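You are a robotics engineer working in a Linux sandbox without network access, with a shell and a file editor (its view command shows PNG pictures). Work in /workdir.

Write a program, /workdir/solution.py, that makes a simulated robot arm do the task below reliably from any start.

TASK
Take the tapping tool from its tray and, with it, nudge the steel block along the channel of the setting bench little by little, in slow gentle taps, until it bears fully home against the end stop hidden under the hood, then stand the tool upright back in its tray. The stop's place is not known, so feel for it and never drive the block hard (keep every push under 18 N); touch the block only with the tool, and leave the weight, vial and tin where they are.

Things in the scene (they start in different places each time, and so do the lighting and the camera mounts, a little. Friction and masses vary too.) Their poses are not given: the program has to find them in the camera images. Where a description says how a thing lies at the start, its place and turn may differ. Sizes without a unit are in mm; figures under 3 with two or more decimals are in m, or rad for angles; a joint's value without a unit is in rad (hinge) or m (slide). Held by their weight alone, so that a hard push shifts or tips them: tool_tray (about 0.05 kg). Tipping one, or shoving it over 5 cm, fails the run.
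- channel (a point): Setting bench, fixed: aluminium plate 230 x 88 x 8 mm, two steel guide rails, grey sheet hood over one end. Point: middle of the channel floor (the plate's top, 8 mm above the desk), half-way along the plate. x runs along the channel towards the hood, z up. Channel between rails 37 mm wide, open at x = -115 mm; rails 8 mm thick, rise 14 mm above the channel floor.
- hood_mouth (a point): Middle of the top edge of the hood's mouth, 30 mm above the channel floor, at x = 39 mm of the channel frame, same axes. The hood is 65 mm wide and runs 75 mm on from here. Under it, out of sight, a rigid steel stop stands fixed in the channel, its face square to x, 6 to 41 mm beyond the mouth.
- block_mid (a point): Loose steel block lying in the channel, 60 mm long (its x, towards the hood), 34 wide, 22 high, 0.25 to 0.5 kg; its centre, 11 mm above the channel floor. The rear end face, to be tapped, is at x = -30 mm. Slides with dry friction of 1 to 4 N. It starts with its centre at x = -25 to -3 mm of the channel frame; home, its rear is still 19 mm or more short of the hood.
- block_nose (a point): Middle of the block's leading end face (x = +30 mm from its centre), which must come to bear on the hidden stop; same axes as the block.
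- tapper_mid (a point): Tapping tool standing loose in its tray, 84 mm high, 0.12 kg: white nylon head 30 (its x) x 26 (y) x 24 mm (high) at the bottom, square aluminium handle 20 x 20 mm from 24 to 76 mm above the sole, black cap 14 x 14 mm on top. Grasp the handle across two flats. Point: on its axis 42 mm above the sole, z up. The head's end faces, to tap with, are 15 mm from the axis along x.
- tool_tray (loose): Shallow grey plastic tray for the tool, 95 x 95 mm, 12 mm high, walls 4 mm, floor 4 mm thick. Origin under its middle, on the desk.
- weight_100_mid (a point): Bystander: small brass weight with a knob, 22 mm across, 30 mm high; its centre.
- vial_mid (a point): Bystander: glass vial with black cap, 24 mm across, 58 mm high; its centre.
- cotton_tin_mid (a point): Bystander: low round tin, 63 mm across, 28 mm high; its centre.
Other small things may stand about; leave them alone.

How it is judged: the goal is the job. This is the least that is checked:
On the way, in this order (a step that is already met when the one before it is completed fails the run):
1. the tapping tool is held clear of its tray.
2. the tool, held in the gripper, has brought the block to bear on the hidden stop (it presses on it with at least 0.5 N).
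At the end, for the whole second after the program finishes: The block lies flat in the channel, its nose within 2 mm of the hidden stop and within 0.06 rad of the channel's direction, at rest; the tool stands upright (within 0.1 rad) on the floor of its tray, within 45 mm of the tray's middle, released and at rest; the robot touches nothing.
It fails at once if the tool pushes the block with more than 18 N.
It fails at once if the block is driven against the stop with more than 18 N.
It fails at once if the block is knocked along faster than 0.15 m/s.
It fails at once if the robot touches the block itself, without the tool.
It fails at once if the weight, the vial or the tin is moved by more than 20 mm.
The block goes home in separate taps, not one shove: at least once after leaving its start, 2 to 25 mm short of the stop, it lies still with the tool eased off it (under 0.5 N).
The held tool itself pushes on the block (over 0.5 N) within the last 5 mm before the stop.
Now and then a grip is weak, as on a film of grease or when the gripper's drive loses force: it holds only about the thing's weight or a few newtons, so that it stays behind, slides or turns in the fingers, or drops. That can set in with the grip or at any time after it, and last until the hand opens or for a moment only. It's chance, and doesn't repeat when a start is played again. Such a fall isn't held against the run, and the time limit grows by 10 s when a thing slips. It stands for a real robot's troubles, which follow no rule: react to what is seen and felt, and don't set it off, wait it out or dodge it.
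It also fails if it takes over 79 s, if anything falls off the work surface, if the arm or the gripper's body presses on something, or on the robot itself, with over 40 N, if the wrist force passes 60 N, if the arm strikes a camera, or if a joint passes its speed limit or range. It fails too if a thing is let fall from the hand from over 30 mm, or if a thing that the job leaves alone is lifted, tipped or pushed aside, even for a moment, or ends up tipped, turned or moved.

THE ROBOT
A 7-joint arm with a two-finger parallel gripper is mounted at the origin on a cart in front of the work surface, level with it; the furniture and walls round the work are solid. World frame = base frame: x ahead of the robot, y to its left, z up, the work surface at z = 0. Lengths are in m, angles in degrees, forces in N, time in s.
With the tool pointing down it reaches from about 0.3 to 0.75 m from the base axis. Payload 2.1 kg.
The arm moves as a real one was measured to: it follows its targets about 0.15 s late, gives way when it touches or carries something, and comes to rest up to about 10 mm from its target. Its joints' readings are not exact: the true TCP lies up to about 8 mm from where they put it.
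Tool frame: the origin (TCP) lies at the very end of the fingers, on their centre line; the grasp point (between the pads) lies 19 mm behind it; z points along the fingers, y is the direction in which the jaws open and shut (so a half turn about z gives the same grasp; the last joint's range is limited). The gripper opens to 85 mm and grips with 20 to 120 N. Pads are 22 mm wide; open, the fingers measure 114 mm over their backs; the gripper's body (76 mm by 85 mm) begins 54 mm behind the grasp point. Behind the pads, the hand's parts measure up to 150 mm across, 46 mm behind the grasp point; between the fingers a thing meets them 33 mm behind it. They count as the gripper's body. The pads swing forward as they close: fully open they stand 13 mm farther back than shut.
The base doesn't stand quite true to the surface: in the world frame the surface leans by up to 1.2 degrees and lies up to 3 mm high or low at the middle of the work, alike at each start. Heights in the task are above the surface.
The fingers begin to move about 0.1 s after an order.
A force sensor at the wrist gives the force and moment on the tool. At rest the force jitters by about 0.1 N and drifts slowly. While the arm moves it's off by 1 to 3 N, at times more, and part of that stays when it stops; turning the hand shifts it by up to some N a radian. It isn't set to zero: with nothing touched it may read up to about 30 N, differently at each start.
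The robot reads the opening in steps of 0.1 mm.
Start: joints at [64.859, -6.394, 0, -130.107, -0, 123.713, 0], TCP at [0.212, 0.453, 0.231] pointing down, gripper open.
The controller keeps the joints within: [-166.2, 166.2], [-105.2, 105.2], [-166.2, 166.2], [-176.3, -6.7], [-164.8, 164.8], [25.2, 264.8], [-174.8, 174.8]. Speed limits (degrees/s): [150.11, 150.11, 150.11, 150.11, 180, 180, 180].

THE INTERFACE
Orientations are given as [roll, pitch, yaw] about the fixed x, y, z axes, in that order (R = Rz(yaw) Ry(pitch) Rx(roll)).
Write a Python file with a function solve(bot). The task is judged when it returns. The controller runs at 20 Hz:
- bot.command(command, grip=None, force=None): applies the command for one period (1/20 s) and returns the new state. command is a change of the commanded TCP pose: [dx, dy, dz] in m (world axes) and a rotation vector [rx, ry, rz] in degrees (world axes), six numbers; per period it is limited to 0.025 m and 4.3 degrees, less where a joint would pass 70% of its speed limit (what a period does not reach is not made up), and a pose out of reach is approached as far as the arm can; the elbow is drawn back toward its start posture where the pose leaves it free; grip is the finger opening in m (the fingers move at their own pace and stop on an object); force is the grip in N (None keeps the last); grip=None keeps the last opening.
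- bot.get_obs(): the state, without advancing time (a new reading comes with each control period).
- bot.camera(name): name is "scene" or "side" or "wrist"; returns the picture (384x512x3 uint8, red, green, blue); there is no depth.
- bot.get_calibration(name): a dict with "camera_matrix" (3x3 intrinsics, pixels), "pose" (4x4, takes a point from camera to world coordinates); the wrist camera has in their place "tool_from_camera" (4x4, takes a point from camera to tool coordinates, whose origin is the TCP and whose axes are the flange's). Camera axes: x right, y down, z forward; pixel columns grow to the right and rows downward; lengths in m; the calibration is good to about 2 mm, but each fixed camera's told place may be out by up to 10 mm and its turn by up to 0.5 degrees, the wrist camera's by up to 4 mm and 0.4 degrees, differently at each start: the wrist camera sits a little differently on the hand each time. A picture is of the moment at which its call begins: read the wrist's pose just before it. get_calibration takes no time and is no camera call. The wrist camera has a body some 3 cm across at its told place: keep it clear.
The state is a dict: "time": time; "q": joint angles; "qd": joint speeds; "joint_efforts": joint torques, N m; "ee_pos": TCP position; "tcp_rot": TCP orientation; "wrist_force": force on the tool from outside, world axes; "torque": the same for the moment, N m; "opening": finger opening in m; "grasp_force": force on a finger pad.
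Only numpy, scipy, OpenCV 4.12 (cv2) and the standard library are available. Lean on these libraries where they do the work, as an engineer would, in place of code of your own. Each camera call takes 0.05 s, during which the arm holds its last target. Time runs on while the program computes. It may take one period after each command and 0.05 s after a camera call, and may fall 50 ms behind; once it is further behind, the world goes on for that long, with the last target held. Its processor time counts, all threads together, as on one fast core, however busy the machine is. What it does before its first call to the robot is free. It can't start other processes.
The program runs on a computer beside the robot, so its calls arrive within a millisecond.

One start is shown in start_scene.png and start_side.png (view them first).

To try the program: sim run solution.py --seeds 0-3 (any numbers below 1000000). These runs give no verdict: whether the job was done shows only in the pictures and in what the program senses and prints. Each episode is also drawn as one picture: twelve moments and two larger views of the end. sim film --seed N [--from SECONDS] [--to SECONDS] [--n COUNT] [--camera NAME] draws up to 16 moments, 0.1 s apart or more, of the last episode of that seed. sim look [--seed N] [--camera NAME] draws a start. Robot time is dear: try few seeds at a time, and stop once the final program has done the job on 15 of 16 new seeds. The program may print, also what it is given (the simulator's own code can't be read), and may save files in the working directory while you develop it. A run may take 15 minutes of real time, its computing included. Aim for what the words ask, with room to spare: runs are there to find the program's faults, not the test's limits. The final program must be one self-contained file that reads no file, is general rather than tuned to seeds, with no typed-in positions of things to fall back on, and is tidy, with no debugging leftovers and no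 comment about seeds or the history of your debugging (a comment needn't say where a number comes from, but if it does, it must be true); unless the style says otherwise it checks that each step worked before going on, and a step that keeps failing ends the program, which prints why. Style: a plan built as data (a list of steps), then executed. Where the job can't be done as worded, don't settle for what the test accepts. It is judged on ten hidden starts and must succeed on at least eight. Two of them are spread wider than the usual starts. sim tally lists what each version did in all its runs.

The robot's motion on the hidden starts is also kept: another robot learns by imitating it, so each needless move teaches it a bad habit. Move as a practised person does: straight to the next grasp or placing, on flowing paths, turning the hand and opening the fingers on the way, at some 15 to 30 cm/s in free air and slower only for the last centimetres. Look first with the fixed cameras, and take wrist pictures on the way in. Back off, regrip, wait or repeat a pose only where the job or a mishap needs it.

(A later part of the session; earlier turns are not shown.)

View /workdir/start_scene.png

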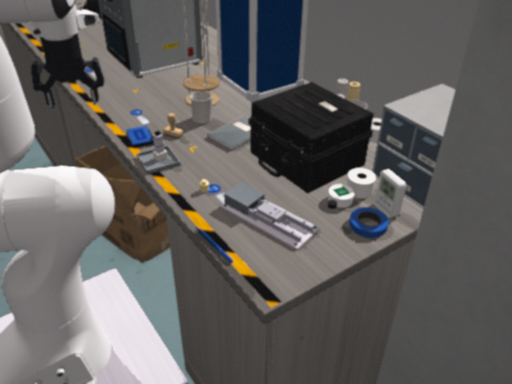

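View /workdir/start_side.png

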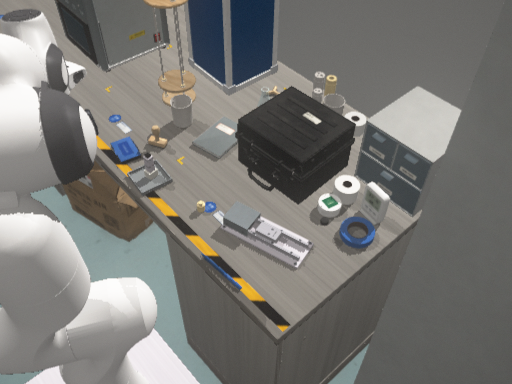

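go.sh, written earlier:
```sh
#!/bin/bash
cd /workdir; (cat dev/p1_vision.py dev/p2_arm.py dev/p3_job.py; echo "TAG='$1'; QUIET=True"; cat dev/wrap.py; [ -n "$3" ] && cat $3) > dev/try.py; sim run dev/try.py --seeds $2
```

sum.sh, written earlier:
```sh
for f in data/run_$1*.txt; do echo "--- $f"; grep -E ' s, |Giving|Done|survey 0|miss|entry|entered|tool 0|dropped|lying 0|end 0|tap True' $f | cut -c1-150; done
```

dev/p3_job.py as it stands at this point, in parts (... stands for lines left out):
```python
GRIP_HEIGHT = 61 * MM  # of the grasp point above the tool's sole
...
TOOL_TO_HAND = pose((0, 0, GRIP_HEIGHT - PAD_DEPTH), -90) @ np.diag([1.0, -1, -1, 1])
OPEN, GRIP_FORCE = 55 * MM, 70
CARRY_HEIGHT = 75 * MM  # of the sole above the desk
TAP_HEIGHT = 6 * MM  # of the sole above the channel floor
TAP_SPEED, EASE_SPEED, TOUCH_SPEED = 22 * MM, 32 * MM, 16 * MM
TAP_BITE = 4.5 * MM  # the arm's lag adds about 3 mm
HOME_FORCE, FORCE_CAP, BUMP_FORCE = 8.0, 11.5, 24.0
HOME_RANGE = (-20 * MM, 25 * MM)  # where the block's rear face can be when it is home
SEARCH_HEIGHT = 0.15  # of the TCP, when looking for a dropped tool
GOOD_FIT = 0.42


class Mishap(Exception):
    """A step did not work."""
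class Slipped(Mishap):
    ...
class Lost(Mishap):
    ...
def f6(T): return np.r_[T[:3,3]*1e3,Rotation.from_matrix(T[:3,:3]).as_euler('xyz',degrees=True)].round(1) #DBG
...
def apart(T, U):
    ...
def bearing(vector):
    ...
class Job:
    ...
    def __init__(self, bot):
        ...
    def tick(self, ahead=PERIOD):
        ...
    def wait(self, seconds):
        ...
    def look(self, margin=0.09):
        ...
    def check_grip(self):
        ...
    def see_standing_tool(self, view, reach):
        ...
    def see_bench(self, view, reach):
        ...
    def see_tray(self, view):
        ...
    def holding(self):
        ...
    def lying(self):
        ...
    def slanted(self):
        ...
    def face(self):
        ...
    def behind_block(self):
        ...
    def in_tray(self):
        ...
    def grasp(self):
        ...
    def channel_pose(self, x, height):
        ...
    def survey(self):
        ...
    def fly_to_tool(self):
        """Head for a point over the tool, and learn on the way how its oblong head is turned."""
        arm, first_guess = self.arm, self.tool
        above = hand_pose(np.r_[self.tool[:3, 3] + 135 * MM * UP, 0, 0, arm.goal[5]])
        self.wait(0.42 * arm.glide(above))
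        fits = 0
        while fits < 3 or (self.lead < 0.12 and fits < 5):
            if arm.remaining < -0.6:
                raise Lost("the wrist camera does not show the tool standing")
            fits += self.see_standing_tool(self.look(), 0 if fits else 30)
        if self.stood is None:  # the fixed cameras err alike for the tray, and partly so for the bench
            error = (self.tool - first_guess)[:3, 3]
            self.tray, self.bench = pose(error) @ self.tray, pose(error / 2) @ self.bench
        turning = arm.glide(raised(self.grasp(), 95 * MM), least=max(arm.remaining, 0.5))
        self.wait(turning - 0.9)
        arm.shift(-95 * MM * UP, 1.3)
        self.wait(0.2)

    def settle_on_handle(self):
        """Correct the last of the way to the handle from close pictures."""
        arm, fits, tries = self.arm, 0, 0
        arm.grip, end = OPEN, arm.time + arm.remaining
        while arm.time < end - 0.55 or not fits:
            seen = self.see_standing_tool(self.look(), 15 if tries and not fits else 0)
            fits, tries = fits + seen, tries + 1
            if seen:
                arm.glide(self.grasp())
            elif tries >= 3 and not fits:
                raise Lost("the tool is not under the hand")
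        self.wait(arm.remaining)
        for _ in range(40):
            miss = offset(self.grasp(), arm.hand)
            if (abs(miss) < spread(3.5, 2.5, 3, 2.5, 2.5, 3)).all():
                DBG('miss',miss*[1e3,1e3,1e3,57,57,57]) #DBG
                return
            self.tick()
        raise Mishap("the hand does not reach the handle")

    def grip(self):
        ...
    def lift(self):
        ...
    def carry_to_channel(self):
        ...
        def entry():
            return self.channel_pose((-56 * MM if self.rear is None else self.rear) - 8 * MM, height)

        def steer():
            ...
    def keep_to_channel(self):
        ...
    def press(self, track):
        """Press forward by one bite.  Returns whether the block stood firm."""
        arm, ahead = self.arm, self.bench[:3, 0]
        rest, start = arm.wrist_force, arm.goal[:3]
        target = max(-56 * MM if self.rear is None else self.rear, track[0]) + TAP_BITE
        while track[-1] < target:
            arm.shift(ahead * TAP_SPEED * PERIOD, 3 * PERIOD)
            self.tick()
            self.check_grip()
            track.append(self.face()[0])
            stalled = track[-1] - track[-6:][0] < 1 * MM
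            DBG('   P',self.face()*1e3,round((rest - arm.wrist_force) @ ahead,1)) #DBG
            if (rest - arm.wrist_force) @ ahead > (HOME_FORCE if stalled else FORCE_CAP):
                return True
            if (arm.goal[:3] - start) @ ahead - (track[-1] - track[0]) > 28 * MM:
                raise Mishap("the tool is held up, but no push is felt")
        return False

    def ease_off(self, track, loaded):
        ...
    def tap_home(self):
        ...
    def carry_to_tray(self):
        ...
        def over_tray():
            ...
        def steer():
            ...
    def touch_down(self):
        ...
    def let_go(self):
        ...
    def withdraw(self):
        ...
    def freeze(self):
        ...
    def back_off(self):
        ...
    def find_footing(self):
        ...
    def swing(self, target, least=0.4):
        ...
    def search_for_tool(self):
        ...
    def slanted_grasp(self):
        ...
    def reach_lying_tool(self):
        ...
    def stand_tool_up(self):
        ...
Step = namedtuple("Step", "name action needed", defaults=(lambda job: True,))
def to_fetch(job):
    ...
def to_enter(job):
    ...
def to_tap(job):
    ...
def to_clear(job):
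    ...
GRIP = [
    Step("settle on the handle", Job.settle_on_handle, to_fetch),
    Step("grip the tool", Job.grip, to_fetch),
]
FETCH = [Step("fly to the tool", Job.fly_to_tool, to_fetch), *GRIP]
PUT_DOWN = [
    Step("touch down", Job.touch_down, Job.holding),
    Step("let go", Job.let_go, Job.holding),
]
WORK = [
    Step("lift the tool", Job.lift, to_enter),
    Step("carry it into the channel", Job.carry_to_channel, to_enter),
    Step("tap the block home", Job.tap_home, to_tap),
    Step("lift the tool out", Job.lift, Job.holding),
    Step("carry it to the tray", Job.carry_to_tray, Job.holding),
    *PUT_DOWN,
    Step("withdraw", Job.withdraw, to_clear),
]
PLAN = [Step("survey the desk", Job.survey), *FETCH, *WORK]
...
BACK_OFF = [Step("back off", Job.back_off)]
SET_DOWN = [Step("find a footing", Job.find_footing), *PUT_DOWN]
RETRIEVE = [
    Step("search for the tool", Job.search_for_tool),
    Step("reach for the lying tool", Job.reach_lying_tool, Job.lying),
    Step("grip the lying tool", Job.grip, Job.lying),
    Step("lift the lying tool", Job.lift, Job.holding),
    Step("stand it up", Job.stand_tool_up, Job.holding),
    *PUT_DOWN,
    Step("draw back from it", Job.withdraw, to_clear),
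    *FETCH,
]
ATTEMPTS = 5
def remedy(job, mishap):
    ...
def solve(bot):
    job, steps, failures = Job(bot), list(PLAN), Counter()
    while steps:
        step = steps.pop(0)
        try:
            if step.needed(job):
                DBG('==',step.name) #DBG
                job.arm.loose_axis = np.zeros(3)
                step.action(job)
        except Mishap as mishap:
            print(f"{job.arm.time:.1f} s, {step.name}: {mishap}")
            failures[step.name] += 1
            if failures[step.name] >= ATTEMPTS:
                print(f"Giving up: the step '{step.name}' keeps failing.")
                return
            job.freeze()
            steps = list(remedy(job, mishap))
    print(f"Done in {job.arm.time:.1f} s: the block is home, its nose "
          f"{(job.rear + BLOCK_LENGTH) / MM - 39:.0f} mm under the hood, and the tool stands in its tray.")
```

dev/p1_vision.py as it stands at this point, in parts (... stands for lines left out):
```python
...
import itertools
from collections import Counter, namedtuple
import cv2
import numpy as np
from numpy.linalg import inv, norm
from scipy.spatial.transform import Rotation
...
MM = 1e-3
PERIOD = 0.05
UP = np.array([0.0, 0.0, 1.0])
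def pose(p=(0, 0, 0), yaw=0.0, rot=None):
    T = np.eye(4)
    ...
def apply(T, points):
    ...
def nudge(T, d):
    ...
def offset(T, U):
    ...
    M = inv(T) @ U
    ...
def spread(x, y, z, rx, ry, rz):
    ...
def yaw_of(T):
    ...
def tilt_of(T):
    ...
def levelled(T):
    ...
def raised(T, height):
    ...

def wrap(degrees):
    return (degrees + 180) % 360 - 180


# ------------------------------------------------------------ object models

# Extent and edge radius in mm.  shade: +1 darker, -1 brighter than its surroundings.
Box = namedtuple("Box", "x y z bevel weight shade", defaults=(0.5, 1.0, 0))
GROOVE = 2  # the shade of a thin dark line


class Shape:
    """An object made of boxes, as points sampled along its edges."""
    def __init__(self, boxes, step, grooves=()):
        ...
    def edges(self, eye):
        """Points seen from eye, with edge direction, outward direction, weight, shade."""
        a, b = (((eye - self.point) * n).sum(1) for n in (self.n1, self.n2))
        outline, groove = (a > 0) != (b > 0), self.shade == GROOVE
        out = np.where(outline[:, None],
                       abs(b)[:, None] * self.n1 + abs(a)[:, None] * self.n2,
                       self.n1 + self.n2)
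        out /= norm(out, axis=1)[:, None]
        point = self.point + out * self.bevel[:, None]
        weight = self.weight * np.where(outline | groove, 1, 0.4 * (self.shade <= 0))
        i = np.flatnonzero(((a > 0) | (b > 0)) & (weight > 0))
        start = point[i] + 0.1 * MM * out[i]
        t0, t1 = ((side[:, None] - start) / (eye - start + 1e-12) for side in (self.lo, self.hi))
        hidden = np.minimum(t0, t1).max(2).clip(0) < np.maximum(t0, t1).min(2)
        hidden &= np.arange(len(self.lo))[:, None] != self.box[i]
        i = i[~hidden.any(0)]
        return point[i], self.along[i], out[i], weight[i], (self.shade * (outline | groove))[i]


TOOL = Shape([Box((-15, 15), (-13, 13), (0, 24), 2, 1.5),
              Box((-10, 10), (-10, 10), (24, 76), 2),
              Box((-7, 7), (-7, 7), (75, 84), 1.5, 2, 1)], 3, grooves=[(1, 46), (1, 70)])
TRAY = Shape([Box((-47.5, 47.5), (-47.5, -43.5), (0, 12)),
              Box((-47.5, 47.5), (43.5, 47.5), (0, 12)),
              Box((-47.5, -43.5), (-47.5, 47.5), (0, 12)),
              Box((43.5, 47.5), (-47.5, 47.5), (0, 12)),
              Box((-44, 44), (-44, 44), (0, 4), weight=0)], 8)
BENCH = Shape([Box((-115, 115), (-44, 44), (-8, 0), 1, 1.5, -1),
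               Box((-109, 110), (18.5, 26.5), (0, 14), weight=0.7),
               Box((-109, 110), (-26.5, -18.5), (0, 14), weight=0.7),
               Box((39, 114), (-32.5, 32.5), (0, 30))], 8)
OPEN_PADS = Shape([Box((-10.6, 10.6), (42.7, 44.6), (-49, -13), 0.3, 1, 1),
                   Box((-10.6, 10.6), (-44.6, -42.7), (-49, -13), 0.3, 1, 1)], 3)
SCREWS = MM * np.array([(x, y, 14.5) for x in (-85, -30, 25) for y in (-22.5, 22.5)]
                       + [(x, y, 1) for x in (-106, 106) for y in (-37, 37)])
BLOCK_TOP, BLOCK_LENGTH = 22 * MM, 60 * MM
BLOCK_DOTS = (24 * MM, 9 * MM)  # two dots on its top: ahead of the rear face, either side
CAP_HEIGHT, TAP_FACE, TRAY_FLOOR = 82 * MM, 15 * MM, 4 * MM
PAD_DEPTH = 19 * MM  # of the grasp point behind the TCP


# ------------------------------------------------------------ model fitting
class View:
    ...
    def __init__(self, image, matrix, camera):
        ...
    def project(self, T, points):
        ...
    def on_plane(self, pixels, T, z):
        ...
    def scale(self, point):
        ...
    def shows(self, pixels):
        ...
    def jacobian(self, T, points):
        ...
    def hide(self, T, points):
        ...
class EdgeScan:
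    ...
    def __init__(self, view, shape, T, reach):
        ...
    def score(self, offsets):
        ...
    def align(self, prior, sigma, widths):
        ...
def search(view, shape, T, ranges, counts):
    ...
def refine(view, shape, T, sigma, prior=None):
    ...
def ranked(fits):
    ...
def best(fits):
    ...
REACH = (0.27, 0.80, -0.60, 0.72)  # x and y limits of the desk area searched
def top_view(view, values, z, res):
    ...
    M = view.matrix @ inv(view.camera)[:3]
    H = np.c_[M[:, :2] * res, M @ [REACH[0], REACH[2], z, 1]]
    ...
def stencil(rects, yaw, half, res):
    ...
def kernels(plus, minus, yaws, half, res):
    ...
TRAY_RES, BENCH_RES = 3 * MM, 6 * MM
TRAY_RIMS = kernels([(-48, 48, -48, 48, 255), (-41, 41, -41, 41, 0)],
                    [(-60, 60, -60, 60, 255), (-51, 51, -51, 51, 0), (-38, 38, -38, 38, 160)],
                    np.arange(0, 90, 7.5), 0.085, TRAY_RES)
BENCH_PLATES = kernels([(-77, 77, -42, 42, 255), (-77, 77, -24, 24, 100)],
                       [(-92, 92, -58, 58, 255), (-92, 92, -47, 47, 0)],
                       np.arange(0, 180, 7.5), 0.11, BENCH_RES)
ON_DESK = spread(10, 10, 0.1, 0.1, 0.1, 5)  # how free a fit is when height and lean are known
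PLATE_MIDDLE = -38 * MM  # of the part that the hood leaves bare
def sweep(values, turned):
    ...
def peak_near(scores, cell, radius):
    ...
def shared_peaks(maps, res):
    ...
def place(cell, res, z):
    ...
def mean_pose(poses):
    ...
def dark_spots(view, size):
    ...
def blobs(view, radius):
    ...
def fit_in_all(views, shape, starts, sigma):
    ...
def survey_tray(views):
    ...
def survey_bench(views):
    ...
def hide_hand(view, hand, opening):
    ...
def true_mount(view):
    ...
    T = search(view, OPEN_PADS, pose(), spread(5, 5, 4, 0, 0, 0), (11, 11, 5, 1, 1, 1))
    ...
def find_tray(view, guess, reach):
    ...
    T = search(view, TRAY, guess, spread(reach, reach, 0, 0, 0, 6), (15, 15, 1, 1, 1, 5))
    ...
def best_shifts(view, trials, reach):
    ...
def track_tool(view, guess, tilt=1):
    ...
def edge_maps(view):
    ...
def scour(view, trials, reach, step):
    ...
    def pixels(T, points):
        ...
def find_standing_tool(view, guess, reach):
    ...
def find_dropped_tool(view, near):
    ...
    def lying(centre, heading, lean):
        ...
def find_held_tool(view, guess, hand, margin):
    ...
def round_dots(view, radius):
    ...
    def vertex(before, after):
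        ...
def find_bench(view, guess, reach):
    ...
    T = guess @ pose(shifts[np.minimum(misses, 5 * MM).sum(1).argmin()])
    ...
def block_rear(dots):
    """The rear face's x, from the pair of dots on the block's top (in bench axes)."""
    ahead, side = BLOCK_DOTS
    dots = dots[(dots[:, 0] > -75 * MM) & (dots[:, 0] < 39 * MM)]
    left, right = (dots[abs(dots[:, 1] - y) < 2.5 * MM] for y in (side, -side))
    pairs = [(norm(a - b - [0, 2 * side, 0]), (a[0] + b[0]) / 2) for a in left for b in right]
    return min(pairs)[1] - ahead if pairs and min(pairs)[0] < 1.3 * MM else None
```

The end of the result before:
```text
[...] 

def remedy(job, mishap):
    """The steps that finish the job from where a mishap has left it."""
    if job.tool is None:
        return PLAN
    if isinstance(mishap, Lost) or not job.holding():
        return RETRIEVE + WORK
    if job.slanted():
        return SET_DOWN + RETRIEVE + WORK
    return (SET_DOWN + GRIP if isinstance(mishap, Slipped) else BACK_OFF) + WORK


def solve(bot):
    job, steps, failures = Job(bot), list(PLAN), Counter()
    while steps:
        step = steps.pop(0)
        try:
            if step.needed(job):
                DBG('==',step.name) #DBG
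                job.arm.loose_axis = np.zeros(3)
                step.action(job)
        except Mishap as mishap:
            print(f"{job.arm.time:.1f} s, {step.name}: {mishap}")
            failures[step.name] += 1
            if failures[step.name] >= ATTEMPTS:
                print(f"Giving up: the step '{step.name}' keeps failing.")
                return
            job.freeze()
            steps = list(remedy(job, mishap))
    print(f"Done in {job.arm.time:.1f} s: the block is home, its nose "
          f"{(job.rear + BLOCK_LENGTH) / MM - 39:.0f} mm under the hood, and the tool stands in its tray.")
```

```bash
cd /workdir; dev/go.sh j 13,15 dev/inj_drop.py; bash dev/sum.sh j
```

```text
seed 13: ran (45.03 s, 1.23 s of it while the program computed)
  peaks (forces smoothed over 0.04 s; joint_speed as a share of its limit): {'wrist_N': 9.28, 'joint_speed': 0.65}
  printed:
    /workdir/data/run_j_770 [43.67] Done in 43.7 s: the block is home, its nose 21 mm under the hood, and the tool stands in its tray.
seed 15: ran (46.15 s, 0.85 s of it while the program computed)
  peaks (forces smoothed over 0.04 s; joint_speed as a share of its limit): {'wrist_N': 9.67, 'joint_speed': 0.65}
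  printed:
    /workdir/data/run_j_712 [44.78] Done in 44.8 s: the block is home, its nose 25 mm under the hood, and the tool stands in its tray.
seed 13 drawn, picture: /workdir/pics/film_77_13.png
seed 15 drawn, picture: /workdir/pics/film_77_15.png
2 run
--- data/run_j_712.txt
[0.38] survey 0.47 0.50 [432.6 350.3  -0.    0.    0.   12.8] [435.1 349.4   3.1   0.    0.    0. ] [461.6  98.4   8.    0.    0.   71.4]
[2.68] 2.7 s, fly to the tool: the wrist camera does not show the tool standing
[3.80] dropped 0.56 [444.1 354.7   8.2   0.9  -1.   -4.9] 1
[5.70] miss [-0.1  0.4 -1.   0.  -0.2 -0.3]
[8.55] 8.6 s, carry it into the channel: the tool has left the fingers
[10.08] dropped 0.75 [390.1 125.1  12.4  92.3  -1.6   6. ] 92
[12.73] lying 0.73 [ 386.   124.1   12.5  -93.6    0.2 -174. ] 94
[23.33] end 0.47 [431.6 348.4   6.8   0.1   0.7   2.2] [432.9 348.1   3.1   0.    0.   12.5]
[26.33] miss [-1.5  1.1  2.8  0.1  1.5 -0.1]
[30.53] entry [-57.4  -0.3  29.2] 0.0
[31.18] entered [-54.8  -0.2   7.2]
[40.93] tap True 5.3 4.4 [1.3 1.  3.4]
[44.78] end 0.50 [ 445.2  357.5    6.6    0.4    0.7 -109.9] [442.7 359.2   3.1   0.    0.   12.4]
[44.78] Done in 44.8 s: the block is home, its nose 25 mm under the hood, and the tool stands in its tray.
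--- data/run_j_770.txt
[0.38] survey 0.43 0.51 [436.8 440.2  -0.    0.    0.   16.9] [435.9 440.5   5.4   0.    0.    0. ] [458.7  27.3   8.    0.    0.   96.2]
[3.23] miss [ 1.7  1.4 -1.7 -0.5  0.2  0.9]
[6.42] 6.4 s, carry it into the channel: the tool has left the fingers
[8.47] dropped 0.59 [464.2  62.3  38.9 134.8  89.3  51.1] 90
[10.93] lying 0.64 [462.3  62.1  37.3 170.3 -89.1 -73.9] 91
[21.48] end 0.59 [442.6 434.9   7.   -0.6   0.  -80.2] [443.5 436.    4.    0.    0.   16.4]
[25.43] miss [-0.9  2.5 -0.6 -0.2  0.9  0.1]
[29.38] entry [-56.1   2.4  28.9] -0.05
[29.98] entered [-56.6   0.4  10.5]
[38.73] tap True 0.0 0.1 [-5.6  0.3  5.7]
[43.67] end 0.67 [448.  440.2   7.8   0.4   0.8 -84.7] [446.8 443.8   4.    0.    0.   16.1]
[43.67] Done in 43.7 s: the block is home, its nose 21 mm under the hood, and the tool stands in its tray.
```

```bash
cd /workdir; head -30 data/run_j_712.txt | cut -c1-150; python3 dev/sheet.py j_712 0 5; cat dev/sheet.py dev/lib.py dev/wrap.py
```

View /workdir/pics/a.png

```text
[0.00] == survey the desk
[0.38] survey 0.47 0.50 [432.6 350.3  -0.    0.    0.   12.8] [435.1 349.4   3.1   0.    0.    0. ] [461.6  98.4   8.    0.    0.   71.4]
[0.38] == fly to the tool
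[1.18] tool 0.50 0.42 [453.3 351.7   0.1   0.6  -0.2  -7.4]
[1.33] tool 0.37 0.40 [455.4 352.8  -5.2   0.9  -0.1  -5.8]
[1.48] tool 0.32 0.38 [455.7 355.   -6.2   2.   -1.6  -2.7]
[1.63] tool 0.31 0.31 [452.6 355.5  -3.7   1.5  -0.4  -1.5]
[1.78] tool 0.39 0.36 [448.8 355.6  -0.3   0.7   0.4  -2.5]
[1.93] tool 0.26 0.25 [455.6 355.7   0.6   0.2  -1.6  -1.6]
[2.08] tool 0.29 0.26 [452.8 359.6   6.8  -0.7  -1.7  -4.9]
[2.23] tool 0.29 0.18 [453.  360.5   2.1  -1.2   0.4  -1.8]
[2.38] tool 0.32 0.25 [452.1 359.    8.9  -0.9  -1.   -2.1]
[2.53] tool 0.29 0.26 [452.  359.3   6.7  -0.8  -1.7  -5.1]
[2.68] tool 0.59 0.40 [444.2 355.6   5.7   0.8  -0.6  -4.3]
[2.68] 2.7 s, fly to the tool: the wrist camera does not show the tool standing
[2.68] == search for the tool
[3.80] dropped 0.56 [444.1 354.7   8.2   0.9  -1.   -4.9] 1
[3.80] == fly to the tool
[4.10] tool 0.54 0.49 [444.7 355.4   5.4   0.6  -0.9  -4.9]
[4.25] tool 0.54 0.49 [444.6 355.4   4.1   0.5  -0.8  -4.9]
[4.40] tool 0.54 0.50 [444.7 355.4   3.9   0.5  -0.9  -4.8]
[4.60] == settle on the handle
[4.75] tool 0.53 0.50 [444.6 355.5   4.3   0.5  -0.8  -4.7]
[4.90] tool 0.51 0.43 [444.4 355.5   4.    0.5  -0.8  -4.7]
[5.05] tool 0.60 0.45 [444.  355.7   3.3   0.6  -0.7  -4. ]
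[5.20] tool 0.65 0.47 [443.3 356.2   2.8   0.8  -0.5  -4. ]
[5.70] miss [-0.1  0.4 -1.   0.  -0.2 -0.3]
[5.70] == grip the tool
[6.30] held 0.67 [ 0.3  0.4  4.3  0.9 -0.1  0. ] 19.2 69.1
[6.30] == lift the tool
import sys,pickle,cv2,numpy as np,glob
d=pickle.load(open(glob.glob('data/run_%s*.pkl'%sys.argv[1])[0],'rb'))
P=[p for p in d['pics'] if p[0]=='wrist']
t0,t1=(float(sys.argv[2]),float(sys.argv[3])) if len(sys.argv)>2 else (0,99)
P=[p for p in P if t0<=p[1]['time']<=t1]
if len(P)>16: P=[P[i] for i in np.linspace(0,len(P)-1,16).astype(int)]
o=[cv2.putText(p[2].copy(),'%.2f'%p[1]['time'],(5,20),0,.7,(255,0,0),2) for p in P]
o+=[o[0]*0]*(-len(o)%4)
cv2.imwrite('pics/a.png',np.vstack([np.hstack(o[i:i+4]) for i in range(0,len(o),4)])[...,::-1])
import sys; sys.path.insert(0,'/workdir/dev')
from p1_vision import *
import glob,pickle,time
np.set_printoptions(precision=1,suppress=True,linewidth=200)
def hand(o): return pose(o['ee_pos'],rot=Rotation.from_euler('xyz',o['tcp_rot'],degrees=True).as_matrix())
f6=lambda T:np.r_[T[:3,3]*1e3,Rotation.from_matrix(T[:3,:3]).as_euler('xyz',degrees=True)]
def draw(view,items,s=3):
    im=cv2.resize(view.image,None,fx=s,fy=s,interpolation=cv2.INTER_CUBIC)
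    for shape,T in items:
        P=shape.edges((inv(T)@view.camera)[:3,3])
        for u in view.project(T,P[0]): cv2.circle(im,tuple(np.round((u+.5)*s-.5).astype(int)),1,(255,0,0),-1)
    return im
def crop(im,c,r): return cv2.getRectSubPix(im,(2*r[0],2*r[1]),(float(round(c[0]))+.5,float(round(c[1]))+.5))
def load(tag):
    d=pickle.load(open(sorted(glob.glob('/workdir/data/run_%s*.pkl'%tag))[0],'rb')); c=d['cal']['wrist']
    P=[p for p in d['pics'] if p[0]=='wrist']
    m=true_mount(View(P[0][2],c['camera_matrix'],c['tool_from_camera'])); d['mount']=m
    d['views']=[(p[1]['time'],hand(p[1]),View(p[2],c['camera_matrix'],hand(p[1])@m)) for p in P]
    for (t,h,v),p in zip(d['views'],P): hide_hand(v,h,p[1]['opening'])
    return d

_solve=solve
def solve(bot):
    import pickle,time,builtins,traceback
    rec=dict(log=[],pics=[],out=[],cal={n:bot.get_calibration(n) for n in('scene','side','wrist')})
    class B:
        def get_obs(s): return bot.get_obs()
        def get_calibration(s,n): return bot.get_calibration(n)
        def command(s,c,grip=None,force=None):
            o=bot.command(c,grip=grip,force=force); rec['log'].append((np.array(c),grip,o)); return o
        def camera(s,n):
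            o=bot.get_obs(); im=bot.camera(n); rec['pics'].append((n,o,im)); return im
    global DBG
    def DBG(*a): rec['out'].append('[%.2f] '%bot.get_obs()['time']+' '.join(str(x) for x in a))
    if QUIET: globals()['print']=DBG
    try: _solve(B())
    except Exception: builtins.print(traceback.format_exc())
    key='%03d'%int(abs(rec['pics'][0][1]['wrist_force'][0])*1e3%1000)
    name='/workdir/data/run_%s_%s'%(TAG,key)
    pickle.dump(rec,open(name+'.pkl','wb')); open(name+'.txt','w').write('\n'.join(rec['out'])+'\n')
    builtins.print(name, *rec['out'][-1:])
```

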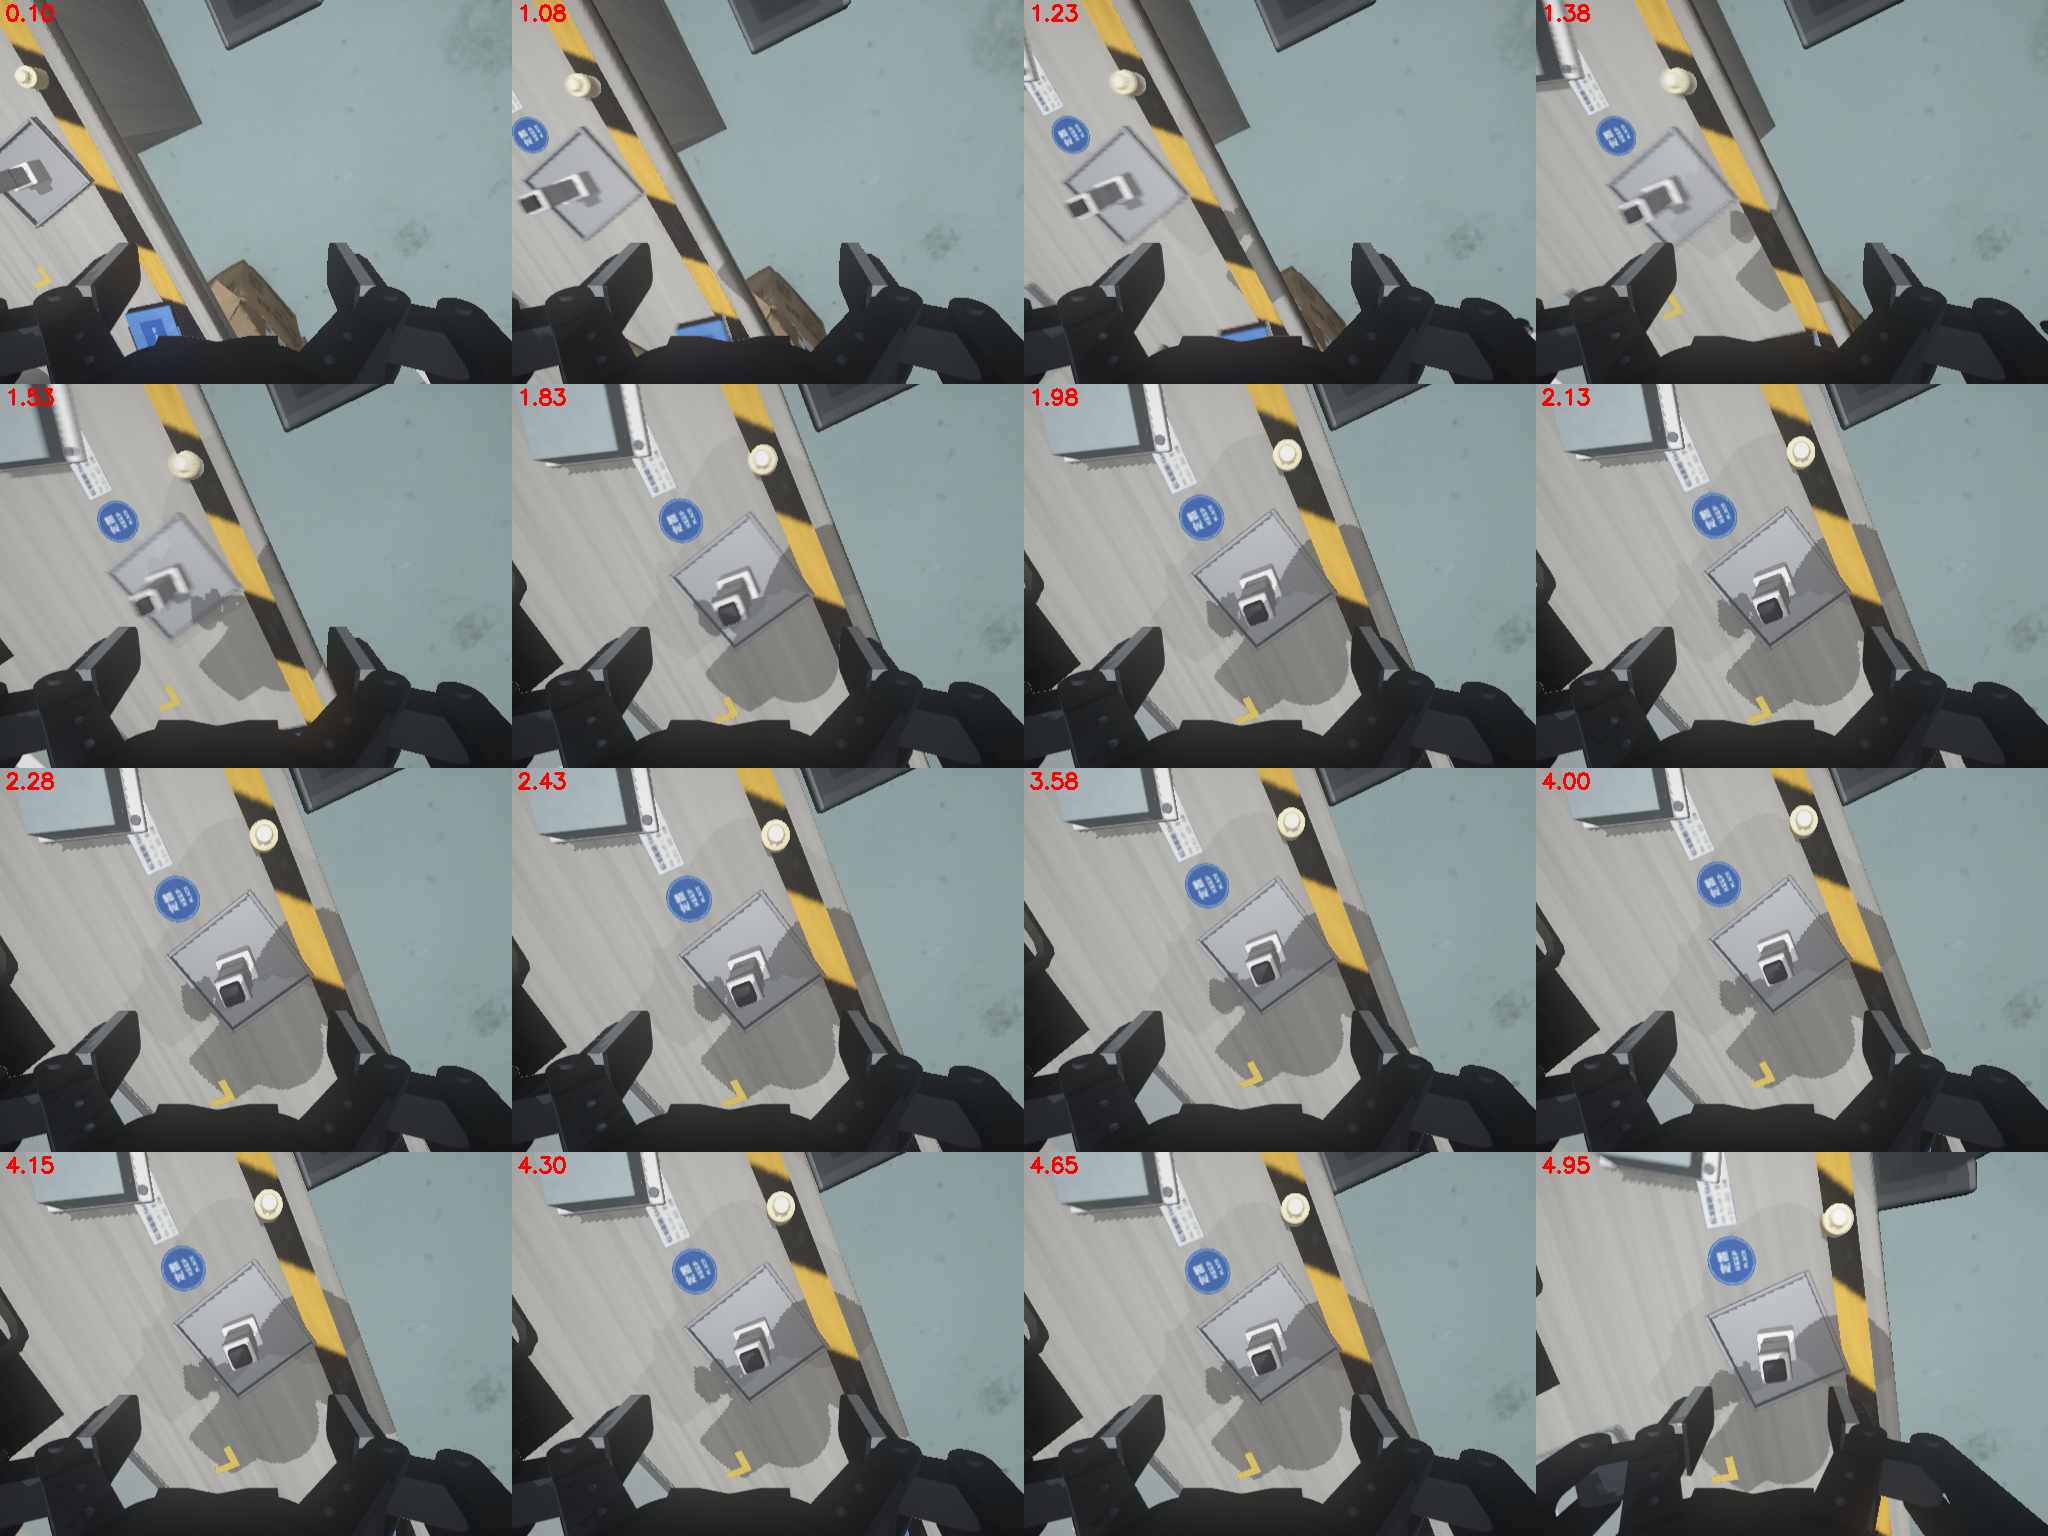

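```bash
cd /workdir; python3 - <<'E'
import re
p='dev/p3_job.py'; s=open(p).read()
s=s.replace("""        fits = 0
        while fits < 3 or (self.lead < 0.12 and fits < 5):
            if arm.remaining < -0.6:
                raise Lost("the wrist camera does not show the tool standing")
            fits += self.see_standing_tool(self.look(), 0 if fits else 30)
""","""        fits, seen = 0, False
        while fits < 3 or (self.lead < 0.12 and fits < 5):
            if arm.remaining < -0.6:
                raise Lost("the wrist camera does not show the tool standing")
            seen = self.see_standing_tool(self.look(), 0 if seen else 30)
            fits += seen
""")
s=s.replace("""        arm, fits, tries = self.arm, 0, 0
        arm.grip, end = OPEN, arm.time + arm.remaining
        while arm.time < end - 0.55 or not fits:
            seen = self.see_standing_tool(self.look(), 15 if tries and not fits else 0)
""","""        arm, fits, tries, seen = self.arm, 0, 0, True
        arm.grip, end = OPEN, arm.time + arm.remaining
        while arm.time < end - 0.55 or not fits:
            seen = self.see_standing_tool(self.look(), 0 if seen else 15)
""")
open(p,'w').write(s)
E
cat > dev/t_fly.py <<'E'
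from lib import *
d=load('j_712'); T=pose((.4351,.3494,.0031)); seen=False
for t,h,v in d['views'][1:9]:
    t0=time.process_time()
    fit=track_tool(v,T) if seen else find_standing_tool(v,T,30)
    o=track_tool(v,fit[1]@pose(yaw=90)); seen=max(fit[0],o[0])>.42
    if seen: T=levelled(best([fit,o])[1])
    print(round(t,2),round(fit[0],2),round(o[0],2),f6(fit[1]),round(time.process_time()-t0,3))
E
cd dev; python3 t_fly.py
```

```text
1.08 0.5 0.42 [453.3 351.7   0.1   0.6  -0.2  -7.4] 0.089
1.23 0.37 0.4 [454.1 352.6  -2.7   0.7  -0.5  -6. ] 0.02
1.38 0.33 0.37 [453.7 354.1  -3.7   1.3  -0.8  -4. ] 0.095
1.53 0.3 0.31 [451.5 355.8  -3.8   1.7  -0.5   4. ] 0.102
1.68 0.39 0.36 [448.8 355.6  -0.4   0.6   0.4  -2.4] 0.102
1.83 0.41 0.34 [446.3 356.1   1.    0.3  -0.5  -4. ] 0.102
1.98 0.51 0.43 [445.  356.1   3.1   0.4  -0.5  -4.6] 0.094
2.13 0.55 0.48 [444.3 355.7   4.7   0.5  -0.5  -4.3] 0.022
```

```bash
cd /workdir; python3 - <<'E'
p='dev/p3_job.py'; s=open(p).read()
def rep(a,b,n=1):
    global s
    assert s.count(a)==n,(a,s.count(a)); s=s.replace(a,b)
rep("""        fits, seen = 0, False
""","""        fits, reach = 0, 30
""")
rep("""            seen = self.see_standing_tool(self.look(), 0 if seen else 30)
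            fits += seen
""","""            if self.see_standing_tool(self.look(), reach):
                fits, reach = fits + 1, 0
            else:
                reach = max(reach, 15)
""")
rep("""HOME_RANGE = (""","""REARMOST = -56 * MM  # the block's rear face never starts farther back in the channel
HOME_RANGE = (""")
rep("-56 * MM if self.rear is None else self.rear","REARMOST if self.rear is None else self.rear",2)
rep("""{(job.rear + BLOCK_LENGTH) / MM - 39:.0f}""","""{(job.rear + BLOCK_LENGTH - HOOD_MOUTH) / MM:.0f}""")
open(p,'w').write(s)
p='dev/p1_vision.py'; s=open(p).read()
rep("BLOCK_TOP, BLOCK_LENGTH = 22 * MM, 60 * MM","HOOD_MOUTH, BLOCK_TOP, BLOCK_LENGTH = 39 * MM, 22 * MM, 60 * MM")
rep("(dots[:, 0] < 39 * MM)","(dots[:, 0] < HOOD_MOUTH)")
rep("# Extent and edge radius in mm.  shade: +1 darker, -1 brighter than its surroundings.","# Extent and edge radius in mm; weight of its edges in a fit; shade: +1 darker, -1 brighter than its surroundings.")
open(p,'w').write(s)
E
cat dev/p1_vision.py dev/p2_arm.py dev/p3_job.py | grep -v '#DBG$' > solution.py
python3 -m py_compile solution.py; grep -nE 'DBG|TMP|f6|seed' solution.py; python3 -m pyflakes solution.py 2>&1 | head; awk 'length>120' solution.py | wc -l; wc -l solution.py
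python3 - <<'E'
import ast,re
s=open('/workdir/solution.py').read(); t=ast.parse(s)
names={n.name for n in ast.walk(t) if isinstance(n,(ast.FunctionDef,ast.ClassDef))}|{n.id for n in ast.walk(t) if isinstance(n,ast.Name) and isinstance(n.ctx,ast.Store)}|{n.attr for n in ast.walk(t) if isinstance(n,ast.Attribute) and isinstance(n.ctx,ast.Store)}
print([n for n in names if len(re.findall(r'\b%s\b'%n,s))<2])
for f in ast.walk(t):
    if isinstance(f,ast.FunctionDef):
        st={n.id for n in ast.walk(f) if isinstance(n,ast.Name) and isinstance(n.ctx,ast.Store)}|{a.arg for a in f.args.args}
        ld={n.id for n in ast.walk(f) if isinstance(n,ast.Name) and isinstance(n.ctx,ast.Load)}
        if st-ld-{'_'}: print(f.name,st-ld-{'_'})
E
sim run solution.py --seeds 200-203
```

```text
0
1281 solution.py
[]
seed 200: ran (22.2 s, 0.2 s of it while the program computed)
  peaks (forces smoothed over 0.04 s; joint_speed as a share of its limit): {'wrist_N': 8.62, 'joint_speed': 0.36}
  printed:
    Done in 20.9 s: the block is home, its nose 26 mm under the hood, and the tool stands in its tray.
seed 201: ran (19.91 s, 0.26 s of it while the program computed)
  peaks (forces smoothed over 0.04 s; joint_speed as a share of its limit): {'wrist_N': 9.22, 'joint_speed': 0.35}
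  printed:
    Done in 18.6 s: the block is home, its nose 31 mm under the hood, and the tool stands in its tray.
seed 202: ran (20.61 s, 0.21 s of it while the program computed)
  peaks (forces smoothed over 0.04 s; joint_speed as a share of its limit): {'wrist_N': 8.74, 'joint_speed': 0.39}
  printed:
    Done in 19.3 s: the block is home, its nose 17 mm under the hood, and the tool stands in its tray.
seed 203: ran (19.3 s, 0.2 s of it while the program computed)
  peaks (forces smoothed over 0.04 s; joint_speed as a share of its limit): {'wrist_N': 9.22, 'joint_speed': 0.35}
  printed:
    Done in 18.0 s: the block is home, its nose 17 mm under the hood, and the tool stands in its tray.
seed 200 drawn, picture: /workdir/pics/film_81_200.png
seed 201 drawn, picture: /workdir/pics/film_81_201.png
seed 202 drawn, picture: /workdir/pics/film_81_202.png
seed 203 drawn, picture: /workdir/pics/film_81_203.png
4 run
```

View /workdir/pics/film_81_200.png

View /workdir/pics/film_81_202.png

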